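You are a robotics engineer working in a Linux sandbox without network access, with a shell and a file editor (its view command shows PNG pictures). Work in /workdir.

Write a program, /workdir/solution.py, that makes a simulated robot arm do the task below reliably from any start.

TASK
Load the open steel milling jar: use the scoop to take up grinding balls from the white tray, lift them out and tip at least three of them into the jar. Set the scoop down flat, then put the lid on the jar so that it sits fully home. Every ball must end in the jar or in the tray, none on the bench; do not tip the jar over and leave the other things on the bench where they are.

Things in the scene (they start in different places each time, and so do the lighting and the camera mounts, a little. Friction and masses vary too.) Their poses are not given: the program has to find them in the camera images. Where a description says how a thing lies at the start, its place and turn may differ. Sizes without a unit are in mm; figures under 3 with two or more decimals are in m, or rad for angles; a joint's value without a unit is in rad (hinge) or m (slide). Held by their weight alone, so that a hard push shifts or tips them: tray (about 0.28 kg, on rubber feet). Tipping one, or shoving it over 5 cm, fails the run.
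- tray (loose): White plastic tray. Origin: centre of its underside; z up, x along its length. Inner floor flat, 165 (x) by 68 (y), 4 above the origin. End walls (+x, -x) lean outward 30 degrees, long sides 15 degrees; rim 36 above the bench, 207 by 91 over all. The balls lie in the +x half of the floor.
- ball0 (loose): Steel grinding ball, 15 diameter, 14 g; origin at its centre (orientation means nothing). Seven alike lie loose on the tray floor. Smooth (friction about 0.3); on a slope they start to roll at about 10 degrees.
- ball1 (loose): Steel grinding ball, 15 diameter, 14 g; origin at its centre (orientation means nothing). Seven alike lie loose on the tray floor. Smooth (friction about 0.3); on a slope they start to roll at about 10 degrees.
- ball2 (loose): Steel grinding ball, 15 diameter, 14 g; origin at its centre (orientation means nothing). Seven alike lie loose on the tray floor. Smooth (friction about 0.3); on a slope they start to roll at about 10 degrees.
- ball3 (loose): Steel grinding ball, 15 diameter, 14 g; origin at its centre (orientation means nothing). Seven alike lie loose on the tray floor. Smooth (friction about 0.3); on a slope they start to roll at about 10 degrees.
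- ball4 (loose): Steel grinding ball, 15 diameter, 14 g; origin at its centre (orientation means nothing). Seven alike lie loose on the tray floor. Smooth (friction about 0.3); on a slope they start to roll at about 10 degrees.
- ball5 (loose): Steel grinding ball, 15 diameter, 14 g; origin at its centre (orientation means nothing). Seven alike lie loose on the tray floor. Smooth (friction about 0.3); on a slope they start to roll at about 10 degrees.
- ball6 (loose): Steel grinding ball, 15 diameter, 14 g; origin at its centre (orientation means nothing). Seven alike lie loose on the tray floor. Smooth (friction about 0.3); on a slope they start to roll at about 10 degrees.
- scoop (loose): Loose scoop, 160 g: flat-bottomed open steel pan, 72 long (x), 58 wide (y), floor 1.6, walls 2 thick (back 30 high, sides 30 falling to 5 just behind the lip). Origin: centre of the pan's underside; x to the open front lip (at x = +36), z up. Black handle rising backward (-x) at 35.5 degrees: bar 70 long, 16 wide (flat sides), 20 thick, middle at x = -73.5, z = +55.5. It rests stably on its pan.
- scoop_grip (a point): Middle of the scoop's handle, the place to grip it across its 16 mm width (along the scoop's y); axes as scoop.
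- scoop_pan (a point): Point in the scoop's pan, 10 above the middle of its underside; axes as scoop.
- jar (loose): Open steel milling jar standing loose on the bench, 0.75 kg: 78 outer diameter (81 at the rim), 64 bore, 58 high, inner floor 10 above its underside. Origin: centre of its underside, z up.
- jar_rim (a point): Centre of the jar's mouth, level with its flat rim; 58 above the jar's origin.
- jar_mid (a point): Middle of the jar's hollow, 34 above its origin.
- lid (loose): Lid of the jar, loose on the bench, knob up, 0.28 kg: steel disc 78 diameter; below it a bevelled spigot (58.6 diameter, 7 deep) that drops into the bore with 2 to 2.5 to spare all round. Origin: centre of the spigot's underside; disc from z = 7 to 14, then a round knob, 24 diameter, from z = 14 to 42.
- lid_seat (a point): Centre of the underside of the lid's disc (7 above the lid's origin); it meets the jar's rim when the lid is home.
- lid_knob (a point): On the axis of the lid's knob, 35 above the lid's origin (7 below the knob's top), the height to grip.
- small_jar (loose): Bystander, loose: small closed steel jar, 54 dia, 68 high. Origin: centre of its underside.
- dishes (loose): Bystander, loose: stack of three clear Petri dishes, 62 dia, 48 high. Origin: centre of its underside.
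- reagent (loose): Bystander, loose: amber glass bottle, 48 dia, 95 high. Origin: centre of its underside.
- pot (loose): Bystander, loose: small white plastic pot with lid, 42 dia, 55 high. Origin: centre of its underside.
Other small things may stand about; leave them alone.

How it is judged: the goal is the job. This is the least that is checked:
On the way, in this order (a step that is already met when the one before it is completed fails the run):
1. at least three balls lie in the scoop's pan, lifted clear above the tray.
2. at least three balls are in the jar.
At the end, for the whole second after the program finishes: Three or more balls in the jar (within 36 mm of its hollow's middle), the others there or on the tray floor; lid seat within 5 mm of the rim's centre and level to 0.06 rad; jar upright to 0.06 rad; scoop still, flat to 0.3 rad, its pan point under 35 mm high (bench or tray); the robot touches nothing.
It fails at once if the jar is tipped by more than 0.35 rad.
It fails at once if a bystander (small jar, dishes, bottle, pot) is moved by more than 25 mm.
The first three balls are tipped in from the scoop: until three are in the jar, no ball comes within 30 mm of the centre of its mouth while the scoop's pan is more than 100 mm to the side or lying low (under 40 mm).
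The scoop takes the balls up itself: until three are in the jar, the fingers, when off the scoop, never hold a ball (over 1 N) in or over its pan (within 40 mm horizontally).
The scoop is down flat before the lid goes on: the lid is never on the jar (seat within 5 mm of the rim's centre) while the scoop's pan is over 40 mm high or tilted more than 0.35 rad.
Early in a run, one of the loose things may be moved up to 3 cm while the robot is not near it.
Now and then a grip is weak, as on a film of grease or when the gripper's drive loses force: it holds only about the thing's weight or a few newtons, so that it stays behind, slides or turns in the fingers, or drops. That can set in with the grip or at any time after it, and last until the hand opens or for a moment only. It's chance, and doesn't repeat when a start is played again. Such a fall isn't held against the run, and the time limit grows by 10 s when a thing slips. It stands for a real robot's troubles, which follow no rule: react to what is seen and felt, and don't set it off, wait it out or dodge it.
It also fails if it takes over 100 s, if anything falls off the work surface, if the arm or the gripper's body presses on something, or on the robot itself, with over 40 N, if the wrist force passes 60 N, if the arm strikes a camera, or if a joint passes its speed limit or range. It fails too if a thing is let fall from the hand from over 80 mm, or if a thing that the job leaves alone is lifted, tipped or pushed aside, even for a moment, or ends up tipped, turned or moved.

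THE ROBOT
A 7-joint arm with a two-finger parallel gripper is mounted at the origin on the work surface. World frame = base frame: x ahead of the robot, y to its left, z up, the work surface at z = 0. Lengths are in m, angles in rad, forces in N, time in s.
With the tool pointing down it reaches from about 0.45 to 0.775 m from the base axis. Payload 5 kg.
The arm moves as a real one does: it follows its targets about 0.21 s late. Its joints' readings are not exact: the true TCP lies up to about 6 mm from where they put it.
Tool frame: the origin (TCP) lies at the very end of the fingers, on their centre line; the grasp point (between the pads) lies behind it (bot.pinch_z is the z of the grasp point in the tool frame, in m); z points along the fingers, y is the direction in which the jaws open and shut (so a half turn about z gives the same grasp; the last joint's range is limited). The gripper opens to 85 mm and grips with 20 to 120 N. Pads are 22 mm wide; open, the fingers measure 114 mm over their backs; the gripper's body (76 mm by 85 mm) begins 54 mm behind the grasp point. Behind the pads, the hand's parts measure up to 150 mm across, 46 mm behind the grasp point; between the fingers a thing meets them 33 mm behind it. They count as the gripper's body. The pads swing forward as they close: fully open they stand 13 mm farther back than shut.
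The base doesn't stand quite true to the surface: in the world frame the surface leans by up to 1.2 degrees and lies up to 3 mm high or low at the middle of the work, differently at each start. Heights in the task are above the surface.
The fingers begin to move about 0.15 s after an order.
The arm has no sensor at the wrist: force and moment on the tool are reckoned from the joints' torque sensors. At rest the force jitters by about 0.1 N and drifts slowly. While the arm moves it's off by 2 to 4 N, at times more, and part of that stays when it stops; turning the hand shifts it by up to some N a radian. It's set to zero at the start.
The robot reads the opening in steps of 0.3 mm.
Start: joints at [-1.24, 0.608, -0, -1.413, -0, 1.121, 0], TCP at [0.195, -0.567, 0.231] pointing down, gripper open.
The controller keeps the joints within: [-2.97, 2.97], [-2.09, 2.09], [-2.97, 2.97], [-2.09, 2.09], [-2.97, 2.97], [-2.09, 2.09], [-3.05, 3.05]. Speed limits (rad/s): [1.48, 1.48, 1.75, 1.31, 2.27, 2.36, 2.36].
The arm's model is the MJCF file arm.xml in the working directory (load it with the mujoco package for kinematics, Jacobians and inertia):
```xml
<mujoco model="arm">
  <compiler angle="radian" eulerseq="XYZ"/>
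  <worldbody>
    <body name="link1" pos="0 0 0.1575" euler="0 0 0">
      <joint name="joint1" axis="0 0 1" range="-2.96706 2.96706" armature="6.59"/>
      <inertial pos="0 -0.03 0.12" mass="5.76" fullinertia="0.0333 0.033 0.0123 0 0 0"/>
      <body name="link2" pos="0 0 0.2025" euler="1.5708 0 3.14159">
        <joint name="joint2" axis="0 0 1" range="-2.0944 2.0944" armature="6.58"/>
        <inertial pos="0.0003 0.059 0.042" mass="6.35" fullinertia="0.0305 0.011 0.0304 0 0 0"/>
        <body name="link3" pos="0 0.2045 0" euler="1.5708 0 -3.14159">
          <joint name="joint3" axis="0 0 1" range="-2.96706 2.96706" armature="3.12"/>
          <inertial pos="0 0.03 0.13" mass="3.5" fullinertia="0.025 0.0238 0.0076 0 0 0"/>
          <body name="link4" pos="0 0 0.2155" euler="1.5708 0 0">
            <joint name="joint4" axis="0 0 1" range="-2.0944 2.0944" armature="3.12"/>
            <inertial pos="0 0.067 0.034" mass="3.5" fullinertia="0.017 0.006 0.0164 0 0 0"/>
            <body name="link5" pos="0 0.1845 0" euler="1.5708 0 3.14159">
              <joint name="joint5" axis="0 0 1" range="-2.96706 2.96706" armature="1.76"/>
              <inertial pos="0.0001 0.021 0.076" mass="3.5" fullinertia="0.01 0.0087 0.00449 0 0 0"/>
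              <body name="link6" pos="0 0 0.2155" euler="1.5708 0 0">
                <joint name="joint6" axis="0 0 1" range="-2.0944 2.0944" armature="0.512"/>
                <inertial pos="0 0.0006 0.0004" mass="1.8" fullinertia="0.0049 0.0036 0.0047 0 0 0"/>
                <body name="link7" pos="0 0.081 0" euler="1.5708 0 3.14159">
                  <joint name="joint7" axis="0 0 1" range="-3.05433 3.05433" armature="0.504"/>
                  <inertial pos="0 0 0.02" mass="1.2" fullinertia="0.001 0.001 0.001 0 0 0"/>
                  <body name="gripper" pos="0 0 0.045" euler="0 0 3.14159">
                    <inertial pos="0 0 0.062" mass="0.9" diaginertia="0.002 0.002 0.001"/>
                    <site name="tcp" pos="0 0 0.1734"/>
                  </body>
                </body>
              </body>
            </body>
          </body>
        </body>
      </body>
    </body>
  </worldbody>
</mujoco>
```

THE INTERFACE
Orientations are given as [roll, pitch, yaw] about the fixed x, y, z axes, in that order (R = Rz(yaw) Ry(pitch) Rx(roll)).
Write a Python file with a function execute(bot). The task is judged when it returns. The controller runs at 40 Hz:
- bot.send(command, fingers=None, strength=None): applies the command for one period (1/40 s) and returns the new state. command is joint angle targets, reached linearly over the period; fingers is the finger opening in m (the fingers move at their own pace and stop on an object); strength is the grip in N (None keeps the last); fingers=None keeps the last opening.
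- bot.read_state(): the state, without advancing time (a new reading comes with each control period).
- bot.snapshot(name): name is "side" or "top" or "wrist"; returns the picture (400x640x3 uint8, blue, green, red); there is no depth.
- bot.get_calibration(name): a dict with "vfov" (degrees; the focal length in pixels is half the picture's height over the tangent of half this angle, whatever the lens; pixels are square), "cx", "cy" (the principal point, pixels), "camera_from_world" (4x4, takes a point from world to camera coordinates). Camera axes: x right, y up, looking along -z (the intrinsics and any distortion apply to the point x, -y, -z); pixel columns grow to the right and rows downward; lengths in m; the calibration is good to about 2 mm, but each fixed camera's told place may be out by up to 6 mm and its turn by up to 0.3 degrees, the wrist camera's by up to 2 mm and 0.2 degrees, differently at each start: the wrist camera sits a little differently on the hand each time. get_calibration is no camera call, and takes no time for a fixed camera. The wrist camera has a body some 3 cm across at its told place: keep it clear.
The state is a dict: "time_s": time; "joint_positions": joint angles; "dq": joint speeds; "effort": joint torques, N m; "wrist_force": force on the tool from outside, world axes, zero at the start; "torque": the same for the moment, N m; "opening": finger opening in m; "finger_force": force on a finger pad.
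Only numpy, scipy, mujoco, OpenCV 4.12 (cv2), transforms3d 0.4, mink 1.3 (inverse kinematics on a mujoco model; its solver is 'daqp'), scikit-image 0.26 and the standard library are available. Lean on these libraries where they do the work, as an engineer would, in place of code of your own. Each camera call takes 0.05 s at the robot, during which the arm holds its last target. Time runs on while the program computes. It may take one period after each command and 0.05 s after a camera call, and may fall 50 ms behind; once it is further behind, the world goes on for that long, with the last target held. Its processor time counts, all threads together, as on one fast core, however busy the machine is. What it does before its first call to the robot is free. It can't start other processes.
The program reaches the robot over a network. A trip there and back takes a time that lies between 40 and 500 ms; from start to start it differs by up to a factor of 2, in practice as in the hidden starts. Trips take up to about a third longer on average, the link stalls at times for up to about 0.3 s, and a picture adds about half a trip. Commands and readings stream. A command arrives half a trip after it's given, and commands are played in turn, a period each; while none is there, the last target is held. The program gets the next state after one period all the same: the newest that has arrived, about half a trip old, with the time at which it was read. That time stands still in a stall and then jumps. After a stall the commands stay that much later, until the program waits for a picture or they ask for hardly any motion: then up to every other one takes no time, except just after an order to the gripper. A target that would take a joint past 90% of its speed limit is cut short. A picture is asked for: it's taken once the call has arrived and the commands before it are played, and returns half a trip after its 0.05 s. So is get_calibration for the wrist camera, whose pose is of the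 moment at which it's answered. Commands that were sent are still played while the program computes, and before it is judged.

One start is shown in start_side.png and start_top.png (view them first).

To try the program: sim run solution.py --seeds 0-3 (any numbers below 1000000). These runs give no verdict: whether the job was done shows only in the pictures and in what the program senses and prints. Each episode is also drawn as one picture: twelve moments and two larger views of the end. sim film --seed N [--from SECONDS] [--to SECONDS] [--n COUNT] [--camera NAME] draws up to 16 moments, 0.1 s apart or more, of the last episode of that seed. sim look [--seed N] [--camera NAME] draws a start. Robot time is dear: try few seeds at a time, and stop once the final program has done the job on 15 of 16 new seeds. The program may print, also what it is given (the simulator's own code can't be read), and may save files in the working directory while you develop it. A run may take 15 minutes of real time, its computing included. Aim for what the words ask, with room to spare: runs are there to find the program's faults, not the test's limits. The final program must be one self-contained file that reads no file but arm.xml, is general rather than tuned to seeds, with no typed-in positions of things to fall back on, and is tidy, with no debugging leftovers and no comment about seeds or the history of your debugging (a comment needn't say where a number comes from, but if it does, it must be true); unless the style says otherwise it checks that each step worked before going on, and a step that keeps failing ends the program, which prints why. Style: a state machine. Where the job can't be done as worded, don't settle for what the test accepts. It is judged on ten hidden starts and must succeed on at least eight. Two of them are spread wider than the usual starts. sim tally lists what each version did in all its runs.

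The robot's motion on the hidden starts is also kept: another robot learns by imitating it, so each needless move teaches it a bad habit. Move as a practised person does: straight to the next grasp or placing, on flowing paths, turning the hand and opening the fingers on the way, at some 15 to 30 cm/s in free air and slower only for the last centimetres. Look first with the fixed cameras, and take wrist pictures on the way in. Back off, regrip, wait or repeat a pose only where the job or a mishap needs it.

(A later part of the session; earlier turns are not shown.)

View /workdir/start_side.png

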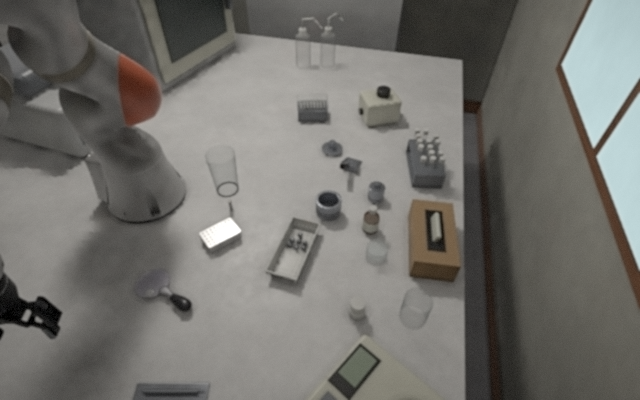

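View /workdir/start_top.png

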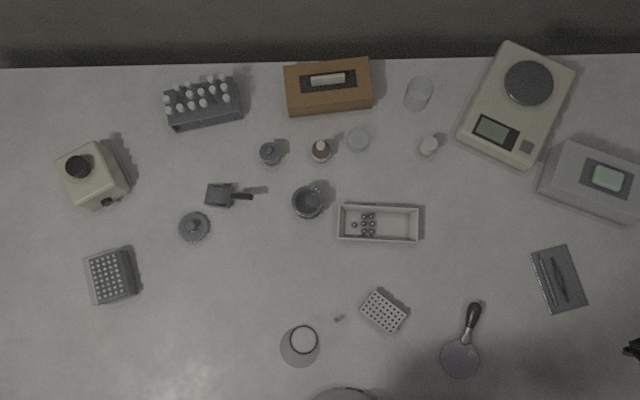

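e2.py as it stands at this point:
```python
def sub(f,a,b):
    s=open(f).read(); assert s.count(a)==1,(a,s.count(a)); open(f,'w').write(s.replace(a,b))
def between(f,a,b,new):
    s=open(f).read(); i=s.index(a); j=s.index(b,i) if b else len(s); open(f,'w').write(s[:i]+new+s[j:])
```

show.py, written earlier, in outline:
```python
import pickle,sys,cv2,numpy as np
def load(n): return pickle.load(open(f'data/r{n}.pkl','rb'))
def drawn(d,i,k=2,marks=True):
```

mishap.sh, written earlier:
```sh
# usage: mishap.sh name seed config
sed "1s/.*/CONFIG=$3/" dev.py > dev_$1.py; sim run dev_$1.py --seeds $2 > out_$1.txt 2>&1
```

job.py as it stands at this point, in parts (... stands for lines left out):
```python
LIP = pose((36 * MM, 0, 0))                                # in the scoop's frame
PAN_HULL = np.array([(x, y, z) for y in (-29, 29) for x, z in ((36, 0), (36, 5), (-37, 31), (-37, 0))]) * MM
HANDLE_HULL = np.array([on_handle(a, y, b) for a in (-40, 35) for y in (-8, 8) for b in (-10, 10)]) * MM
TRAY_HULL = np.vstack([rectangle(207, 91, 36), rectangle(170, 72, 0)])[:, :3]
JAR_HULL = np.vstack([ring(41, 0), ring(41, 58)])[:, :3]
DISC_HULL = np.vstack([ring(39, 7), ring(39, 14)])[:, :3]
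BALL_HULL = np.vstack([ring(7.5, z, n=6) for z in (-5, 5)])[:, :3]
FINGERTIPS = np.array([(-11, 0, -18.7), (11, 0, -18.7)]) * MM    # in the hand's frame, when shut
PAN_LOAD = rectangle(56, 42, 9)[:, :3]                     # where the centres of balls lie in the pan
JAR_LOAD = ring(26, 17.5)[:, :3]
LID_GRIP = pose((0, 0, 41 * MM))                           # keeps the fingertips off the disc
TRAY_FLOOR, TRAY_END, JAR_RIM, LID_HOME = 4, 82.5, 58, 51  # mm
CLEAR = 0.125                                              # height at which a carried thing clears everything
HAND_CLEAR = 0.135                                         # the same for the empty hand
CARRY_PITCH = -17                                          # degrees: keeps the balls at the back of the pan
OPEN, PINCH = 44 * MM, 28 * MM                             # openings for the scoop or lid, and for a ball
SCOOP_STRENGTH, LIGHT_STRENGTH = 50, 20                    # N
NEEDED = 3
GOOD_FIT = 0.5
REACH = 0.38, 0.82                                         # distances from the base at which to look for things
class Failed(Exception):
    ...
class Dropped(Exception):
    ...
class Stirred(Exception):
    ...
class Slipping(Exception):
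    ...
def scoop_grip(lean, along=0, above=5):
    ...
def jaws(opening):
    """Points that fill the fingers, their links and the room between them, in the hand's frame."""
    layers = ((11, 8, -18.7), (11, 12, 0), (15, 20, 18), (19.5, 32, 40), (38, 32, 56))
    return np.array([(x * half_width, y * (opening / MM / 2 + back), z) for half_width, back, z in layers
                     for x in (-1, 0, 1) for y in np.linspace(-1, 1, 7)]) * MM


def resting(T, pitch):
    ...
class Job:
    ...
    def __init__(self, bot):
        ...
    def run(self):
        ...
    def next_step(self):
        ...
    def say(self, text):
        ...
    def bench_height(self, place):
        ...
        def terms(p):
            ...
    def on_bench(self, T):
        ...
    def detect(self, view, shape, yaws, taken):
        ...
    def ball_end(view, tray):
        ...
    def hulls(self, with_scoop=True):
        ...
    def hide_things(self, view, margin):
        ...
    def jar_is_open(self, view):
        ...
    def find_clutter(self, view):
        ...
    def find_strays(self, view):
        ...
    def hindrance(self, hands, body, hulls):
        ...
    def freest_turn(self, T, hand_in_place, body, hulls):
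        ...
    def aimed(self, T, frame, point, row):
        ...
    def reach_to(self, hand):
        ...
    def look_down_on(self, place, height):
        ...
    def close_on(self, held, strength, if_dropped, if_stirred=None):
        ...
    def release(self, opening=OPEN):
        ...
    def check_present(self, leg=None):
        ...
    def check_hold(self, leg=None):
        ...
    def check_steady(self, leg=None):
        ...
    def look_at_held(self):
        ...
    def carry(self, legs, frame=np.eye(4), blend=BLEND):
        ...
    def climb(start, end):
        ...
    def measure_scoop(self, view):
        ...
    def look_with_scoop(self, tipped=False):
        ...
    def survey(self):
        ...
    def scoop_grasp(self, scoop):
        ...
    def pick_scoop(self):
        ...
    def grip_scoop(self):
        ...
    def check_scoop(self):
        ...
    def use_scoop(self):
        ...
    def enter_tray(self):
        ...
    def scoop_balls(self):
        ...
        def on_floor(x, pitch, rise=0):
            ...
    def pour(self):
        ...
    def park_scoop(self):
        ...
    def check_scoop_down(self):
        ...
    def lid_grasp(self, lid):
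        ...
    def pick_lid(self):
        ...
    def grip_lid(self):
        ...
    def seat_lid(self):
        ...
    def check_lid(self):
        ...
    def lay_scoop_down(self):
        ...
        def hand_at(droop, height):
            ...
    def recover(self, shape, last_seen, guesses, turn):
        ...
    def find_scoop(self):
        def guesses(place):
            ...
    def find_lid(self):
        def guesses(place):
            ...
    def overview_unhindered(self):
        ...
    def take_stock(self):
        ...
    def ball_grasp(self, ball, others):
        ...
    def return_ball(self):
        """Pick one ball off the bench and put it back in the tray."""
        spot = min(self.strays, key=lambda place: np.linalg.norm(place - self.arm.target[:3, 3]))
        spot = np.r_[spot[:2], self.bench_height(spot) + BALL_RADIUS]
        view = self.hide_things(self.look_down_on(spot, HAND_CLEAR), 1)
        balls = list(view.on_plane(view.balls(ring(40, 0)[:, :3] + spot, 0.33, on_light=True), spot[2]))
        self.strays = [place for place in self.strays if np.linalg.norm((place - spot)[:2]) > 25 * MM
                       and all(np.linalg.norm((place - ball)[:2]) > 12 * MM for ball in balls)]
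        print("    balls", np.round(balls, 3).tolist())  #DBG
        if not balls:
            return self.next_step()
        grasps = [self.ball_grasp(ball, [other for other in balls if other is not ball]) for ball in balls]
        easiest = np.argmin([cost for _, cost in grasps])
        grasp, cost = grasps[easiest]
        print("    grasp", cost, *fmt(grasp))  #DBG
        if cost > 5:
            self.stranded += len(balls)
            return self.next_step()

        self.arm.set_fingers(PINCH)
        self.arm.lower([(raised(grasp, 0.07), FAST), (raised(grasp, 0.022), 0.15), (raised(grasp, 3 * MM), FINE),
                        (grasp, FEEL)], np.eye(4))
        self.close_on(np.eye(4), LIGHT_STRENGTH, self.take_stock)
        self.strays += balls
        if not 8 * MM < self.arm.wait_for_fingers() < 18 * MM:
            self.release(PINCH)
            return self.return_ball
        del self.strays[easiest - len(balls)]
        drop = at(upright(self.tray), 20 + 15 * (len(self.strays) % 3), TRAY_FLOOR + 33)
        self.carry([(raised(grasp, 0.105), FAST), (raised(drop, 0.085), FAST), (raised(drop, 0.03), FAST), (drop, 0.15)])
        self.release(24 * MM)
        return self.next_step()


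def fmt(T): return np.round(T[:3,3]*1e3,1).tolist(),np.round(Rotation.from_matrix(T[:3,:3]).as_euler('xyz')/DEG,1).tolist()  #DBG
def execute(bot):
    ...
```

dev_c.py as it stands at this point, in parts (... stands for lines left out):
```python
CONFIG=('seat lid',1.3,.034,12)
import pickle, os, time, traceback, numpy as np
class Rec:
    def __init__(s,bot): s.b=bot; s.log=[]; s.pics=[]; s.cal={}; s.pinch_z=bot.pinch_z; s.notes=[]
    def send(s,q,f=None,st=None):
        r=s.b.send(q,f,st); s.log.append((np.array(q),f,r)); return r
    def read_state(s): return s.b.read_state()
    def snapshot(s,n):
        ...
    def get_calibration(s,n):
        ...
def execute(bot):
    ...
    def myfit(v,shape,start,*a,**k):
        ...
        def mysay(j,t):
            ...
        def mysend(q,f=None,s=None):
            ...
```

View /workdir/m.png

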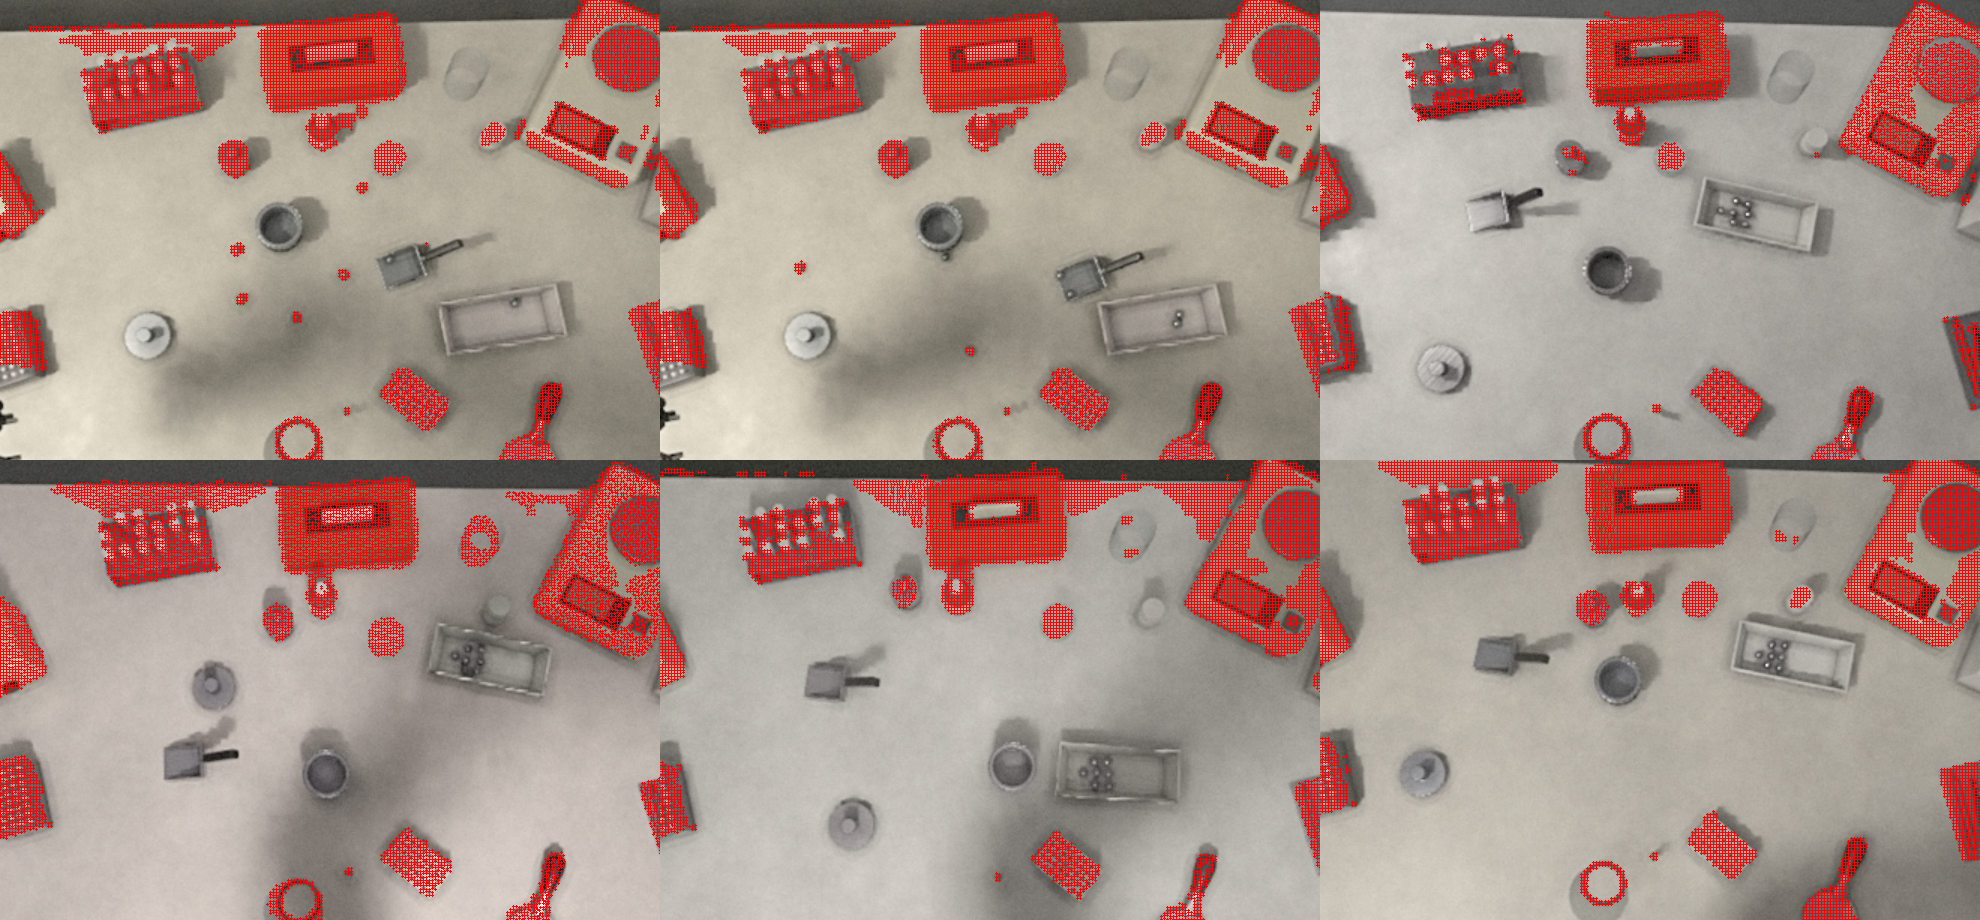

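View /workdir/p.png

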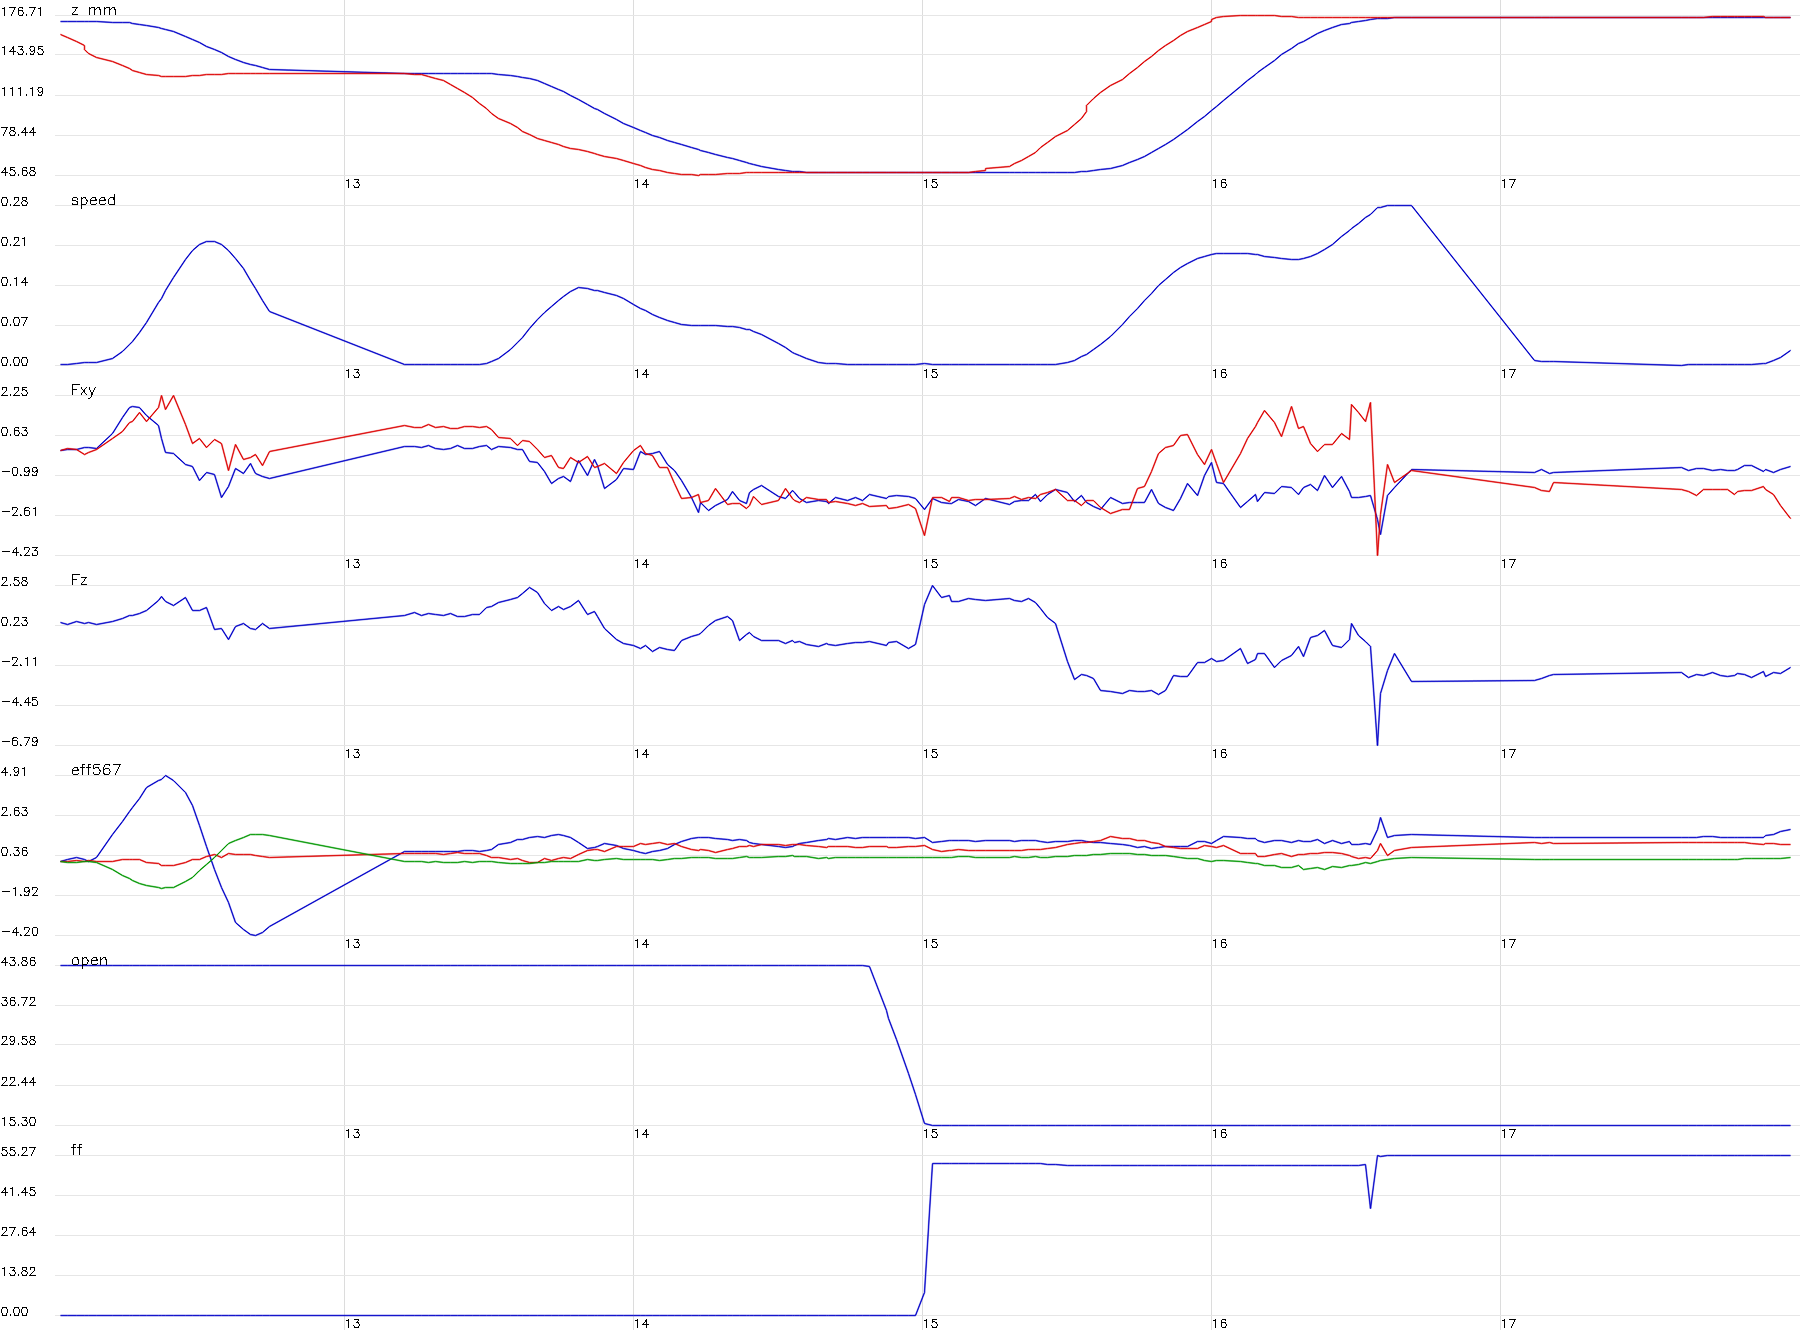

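```bash
cd /workdir && python - <<'EOF'
from e2 import *
sub('job.py',', (19.5, 32, 40), (38, 32, 56))',', (19.5, 32, 40))')
sub('job.py','if cost > 5:','if cost > 4:')
EOF
cat vis.py arm.py job.py > build.py
python - <<'EOF'
from show import *
d=load(15)
F=np.array([np.r_[l[2]['time_s'],l[2]['wrist_force']] for l in d['log']]);n=np.linalg.norm(F[:,1:],axis=1);print(np.round(F[n>14],1))
EOF
(bash mishap.sh a 13 "('pour',3.6,.022,12)" & bash mishap.sh b 14 "('park scoop',1.3,.022,12)" & bash mishap.sh c 12 "('seat lid',1.3,.034,12)"; wait); cat out_a.txt out_b.txt out_c.txt | grep -v "^    \["
```

```text
[[44.8 -7.1 -4.6 20.1]
 [44.8 -6.4 -4.  21. ]
 [44.8 -6.6 -5.4 21.5]
 [44.8 -7.5 -6.6 29.6]
 [44.8 -6.4 -5.6 27.1]
 [44.9 -7.3 -7.9 32.4]
 [44.9 -6.6 -7.2 25.9]
 [49.6 -9.2 -4.  10.9]]
seed 13: ran (59.75 s, 3.23 s of it while the program computed)
  peaks (forces smoothed over 0.04 s; joint_speed as a share of its limit): {'wrist_N': 10.12, 'joint_speed': 0.53}
  printed:
      0.1 s  survey
        tray 0.86 [562.2, -108.5, 0.0] [0.0, 0.0, 83.1]
        jar 0.99 [497.2, 148.2, 0.0] [0.0, 0.0, 0.0]
        scoop 0.84 [628.8, 300.0, 0.0] [0.0, 0.0, 90.7]
        lid 0.95 [508.6, 285.4, 0.0] [0.0, 0.0, 0.0]
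      0.3 s  pick scoop
        scoop q=0.89 [620.3, 304.2, 2.9] [0.1, -0.1, 92.7]
      5.3 s  grip scoop
        tray top q=0.77 [561.8, -108.9, -0.1] [0.1, -0.0, 82.7]
      7.3 s  enter tray
      9.7 s    something moved in the fingers
      9.7 s  check scoop
        held q=0.61 [29.4, -0.4, -20.1] [0.0, 3.9, 0.1]
     10.0 s    the scoop is slipping
     10.0 s  lay scoop down
        held q=0.66 [29.6, -0.5, -19.6] [0.0, 3.7, 0.0]
        held q=0.57 [29.6, -0.3, -19.4] [0.0, 3.6, 0.0]
     15.0 s  check scoop down
        down q=0.89 [-2.5, -0.7, -0.1] [0.1, -0.1, 0.0] []
     15.3 s  pick scoop
        scoop q=0.86 [621.1, 302.5, 2.1] [0.0, -0.1, 92.6]
     16.8 s  grip scoop
     18.8 s  enter tray
     19.0 s    the scoop is slipping
     19.0 s  lay scoop down
        held q=0.79 [34.6, -0.5, 1.1] [0.0, 0.7, 0.1]
     19.6 s  find scoop
        match q=0.99 [621.8, 302.4, 1.8] [0.2, -0.2, 92.8]
        match q=0.50 [622.1, 312.9, 31.7] [5.1, -39.6, 89.9]
        match q=0.61 [621.6, 308.4, 12.0] [2.7, -13.3, 91.4]
        match q=0.82 [622.2, 299.3, -2.1] [-0.7, 4.4, 93.1]
     21.0 s  grip scoop
     23.6 s  enter tray
        held q=0.98 [35.9, -0.8, 0.3] [0.1, -0.2, 0.2]
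        load 0
        tray q=0.80 [560.2, -105.6, -6.1] [0.1, 0.0, 83.7]
        touch [-5.9, 0.1, 9.7] [0.0, 5.0, -0.0]
     28.4 s  scoop balls
        held q=0.99 [35.0, -1.1, -1.9] [0.1, 0.7, 0.1]
        load 5
     31.9 s    5 balls in the pan
     31.9 s  pour
        held q=0.94 [35.3, -1.2, -1.4] [0.1, 0.5, 0.0]
        load 5
        jar q=0.79 [494.3, 153.2, 0.9] [0.0, -0.0, 83.4] [497.2, 148.2, -0.6] [0.0, 0.0, 83.4]
       ### forced drop
     36.3 s    the scoop is slipping
     36.3 s  lay scoop down
     36.7 s    it has slipped out of the fingers
     36.7 s  find scoop
        match q=0.88 [506.4, 34.5, -1.8] [-0.1, 0.1, 75.0]
        match q=0.48 [508.4, 52.4, 15.1] [2.2, -43.5, 79.8]
        match q=0.91 [506.7, 37.8, 0.6] [0.1, -15.3, 77.9]
        match q=0.76 [506.1, 30.0, -3.1] [-2.4, 9.6, 74.4]
     37.8 s  take stock
        strays [[0.522, -0.02, 0.008], [0.493, 0.23, 0.008], [0.541, 0.223, 0.008], [0.477, -0.008, 0.008]]
     42.2 s    3 balls in the jar, 4 places to clear on the bench
     42.2 s  return ball
        balls []
     44.6 s  return ball
        balls []
     45.7 s  return ball
        balls []
     47.5 s  return ball
        balls []
     48.6 s  pick lid
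        lid q=0.84 [517.0, 266.1, 2.4] [0.0, -0.1, 0.0] [508.6, 285.4, 2.7] [0.0, 0.0, 0.0]
     50.8 s  grip lid
     52.6 s  seat lid
        lid held q=0.97 [-0.1, -0.8, -40.1] [0.0, 0.0, -0.0]
        jar q=0.94 [492.4, 150.1, 0.2] [0.0, -0.0, 83.4] [492.2, 150.5, 0.2] [0.0, 0.0, 83.4]
        touch [-0.0, 0.0, 53.7] [0.0, 0.0, -0.0]
     56.9 s  check lid
        lid q=0.90 [0.6, -0.4, 51.6] [-0.6, -0.9, -0.0]
     58.3 s  done: 3 balls in the jar, lid home
    saved 18
seed 13 drawn, picture: /workdir/pics/film_24_13.png
1 run
seed 14: ran (36.68 s, 1.97 s of it while the program computed)
  peaks (forces smoothed over 0.04 s; joint_speed as a share of its limit): {'wrist_N': 7.18, 'joint_speed': 0.68}
  printed:
      0.1 s  survey
        tray 0.78 [666.5, -77.8, 0.0] [0.0, 0.0, 100.7]
        jar 0.99 [532.3, -27.5, 0.0] [0.0, 0.0, -0.0]
        scoop 0.73 [461.3, 296.7, 0.0] [0.0, 0.0, 99.6]
        lid 0.88 [586.3, 305.0, 0.0] [0.0, 0.0, -0.0]
      0.3 s  pick scoop
        scoop q=0.78 [463.4, 296.6, -3.0] [-0.1, -0.1, 98.2]
      5.2 s  grip scoop
        tray top q=0.68 [665.6, -78.1, 0.0] [0.1, 0.0, 100.6]
      7.2 s  enter tray
        held q=0.54 [35.2, -0.4, -0.9] [0.0, 0.6, 0.1]
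        load 0
        tray q=0.87 [668.7, -76.6, 0.9] [-0.0, 0.0, 101.0]
        touch [-6.0, 0.0, 4.7] [0.0, 5.0, -0.0]
     12.5 s  scoop balls
        held q=0.75 [34.9, -0.7, -0.8] [-0.0, 0.6, -0.1]
        load 5
     16.1 s    5 balls in the pan
     16.1 s  pour
        held q=0.75 [34.9, -0.6, -1.1] [-0.0, 0.7, 0.1]
        load 5
        jar q=0.79 [535.8, -27.1, 1.8] [-0.1, -0.0, 100.9] [532.3, -27.5, -0.2] [0.0, 0.0, 100.9]
        held q=0.61 [34.0, -0.6, -3.1] [-0.0, 1.7, 0.1]
        load 0
     21.4 s    5 tipped in, 3 to be seen past the lip
     21.4 s  park scoop
       ### forced drop
     23.1 s    the scoop is slipping
     23.1 s  lay scoop down
     23.5 s    it has slipped out of the fingers
     23.5 s  find scoop
        match q=0.67 [489.2, 224.8, -2.9] [0.0, -0.0, 132.6]
        match q=0.56 [483.1, 231.5, 24.4] [-2.8, -43.2, 135.5]
        match q=0.51 [487.5, 230.3, 5.0] [3.6, -14.8, 129.0]
        match q=0.68 [496.5, 221.9, -8.1] [-1.2, 10.0, 130.5]
     24.7 s  pick lid
        lid q=0.87 [569.2, 309.1, -2.8] [-0.0, 0.0, 0.0] [586.3, 305.0, -2.6] [0.0, 0.0, -0.0]
     26.7 s  grip lid
     28.7 s  seat lid
        lid held q=0.84 [0.0, -0.8, -40.3] [-0.0, 0.0, 0.0]
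        jar q=0.84 [534.2, -26.3, 0.8] [-0.0, 0.0, 98.4] [535.8, -27.1, 0.8] [0.0, 0.0, 98.4]
        touch [0.0, 0.0, 53.5] [0.0, -0.0, 0.0]
     33.8 s  check lid
        lid q=0.69 [-0.3, 0.7, 51.6] [-0.4, 1.3, 0.0]
     35.2 s  done: 5 balls in the jar, lid home
    saved 16
seed 14 drawn, picture: /workdir/pics/film_23_14.png
1 run
seed 12: ran (49.84 s, 2.02 s of it while the program computed)
  peaks (forces smoothed over 0.04 s; joint_speed as a share of its limit): {'wrist_N': 41.48, 'joint_speed': 0.66}
  printed:
      0.1 s  survey
        tray 0.88 [501.7, -67.6, 0.0] [0.0, 0.0, 80.7]
        jar 0.96 [700.6, -12.0, 0.0] [0.0, 0.0, -0.0]
        scoop 0.75 [471.0, 306.2, 0.0] [0.0, 0.0, 95.7]
        lid 0.85 [623.6, 270.5, 0.0] [0.0, 0.0, -0.0]
      0.4 s  pick scoop
        scoop q=0.75 [467.8, 307.0, -1.6] [-0.0, -0.1, 96.6]
      5.5 s  grip scoop
        tray top q=0.80 [501.9, -66.3, -0.0] [0.0, -0.0, 80.7]
      7.5 s  enter tray
        held q=0.57 [35.6, -0.4, -0.2] [-0.0, 0.1, -0.1]
        load 0
        tray q=0.82 [502.0, -62.1, -3.1] [-0.1, 0.0, 81.1]
        touch [-6.0, 0.1, 9.3] [0.0, 5.0, -0.0]
     12.1 s  scoop balls
        held q=0.71 [35.8, -0.2, 0.1] [-0.0, 0.1, -0.1]
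        load 6
     15.7 s    6 balls in the pan
     15.7 s  pour
        held q=0.68 [35.3, -0.4, -0.8] [-0.0, 0.8, -0.2]
        load 6
        jar q=0.59 [724.9, 9.0, -1.8] [-0.0, -0.0, 81.2] [700.6, -12.0, -2.3] [0.0, 0.0, 81.2]
        held q=0.71 [35.5, -0.2, -0.2] [-0.0, 0.7, -0.1]
        load 6
        jar q=0.69 [724.6, 9.9, -3.2] [-0.0, 0.0, 81.2] [724.9, 9.0, -2.2] [0.0, 0.0, 81.2]
        held q=0.61 [36.0, 0.2, 0.8] [-0.0, 0.1, 0.2]
        load 0
     22.8 s    6 tipped in, 3 to be seen past the lip
     22.8 s  park scoop
        touch True [-0.0, 0.0, 0.7] [0.0, 0.0, 0.0]
        strays []
     26.8 s  pick lid
        lid q=0.84 [619.8, 274.8, -1.8] [-0.0, -0.0, -0.0] [623.6, 270.5, -2.1] [0.0, 0.0, -0.0]
     29.1 s  grip lid
     31.1 s  seat lid
       ### forced drop
     33.8 s    it has slipped out of the fingers
     33.8 s  find lid
        match q=0.89 [665.1, 98.3, -1.7] [-0.0, 0.0, 96.4]
        match q=0.91 [665.0, 98.3, 5.1] [0.2, 0.8, 96.4]
        match q=0.53 [670.1, 105.7, 51.5] [0.0, -3.5, 81.2]
     35.0 s  pick lid
        lid q=0.81 [665.5, 97.8, -1.3] [-0.0, 0.0, 96.4] [665.1, 98.3, -2.6] [0.0, 0.0, 96.4]
     36.3 s  grip lid
     38.3 s  seat lid
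     39.2 s    it has slipped out of the fingers
     39.2 s  find lid
        match q=0.81 [665.7, 98.2, -1.1] [-0.0, 0.0, 116.4]
        match q=0.92 [665.5, 98.3, 3.2] [-0.7, 1.0, 116.4]
        match q=0.45 [713.1, 38.0, 51.7] [0.4, -1.3, 81.2]
     40.4 s  grip lid
     42.4 s  seat lid
        lid held q=0.87 [-0.0, 0.3, -40.1] [-0.0, -0.0, -0.0]
        jar q=0.39 [724.3, 10.1, -3.0] [-0.0, 0.0, 116.4] [724.6, 9.9, -3.0] [0.0, 0.0, 116.4]
     44.3 s    the jar has been moved
     44.3 s  seat lid
        lid held q=0.87 [-0.1, 0.2, -40.1] [-0.0, -0.0, -0.0]
        jar q=0.72 [720.0, 0.4, -3.0] [0.0, 0.0, 116.4] [719.6, 0.0, -3.0] [0.0, 0.0, 116.4]
        touch [0.1, 0.1, 60.2] [0.0, -0.0, -0.0]
     46.8 s  check lid
        lid q=0.82 [-0.3, -1.0, 52.3] [-1.6, 0.3, -0.0]
     48.4 s  done: 6 balls in the jar, lid home
    saved 17
seed 12 drawn, picture: /workdir/pics/film_22_12.png
1 run
```

```bash
cd /workdir && python plot.py 17 42 48 && cp p.png p1.png; python plot.py 15 43.5 46; python - <<'EOF'
from show import *
d=load(17);n=len(d['pics']);e=load(18)
print([(i,p[0],round(p[2]['time_s'],1)) for i,p in enumerate(e['pics']) if p[0]=='top'])
ims=[drawn(d,i)[0:600,340:940] for i in (5,6,n-3,n-2,n-1)]
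i=[i for i,p in enumerate(e['pics']) if p[0]=='top'][-1]
ims.append(cv2.resize(drawn(e,i)[300:600,380:780],(600,600)))
cv2.imwrite('m.png',sheet(ims,3))
EOF
```

View /workdir/m.png

View /workdir/p1.png

View /workdir/p.png

```text
[(0, 'top', 0.3), (2, 'top', 7.1), (16, 'top', 42.2)]
```

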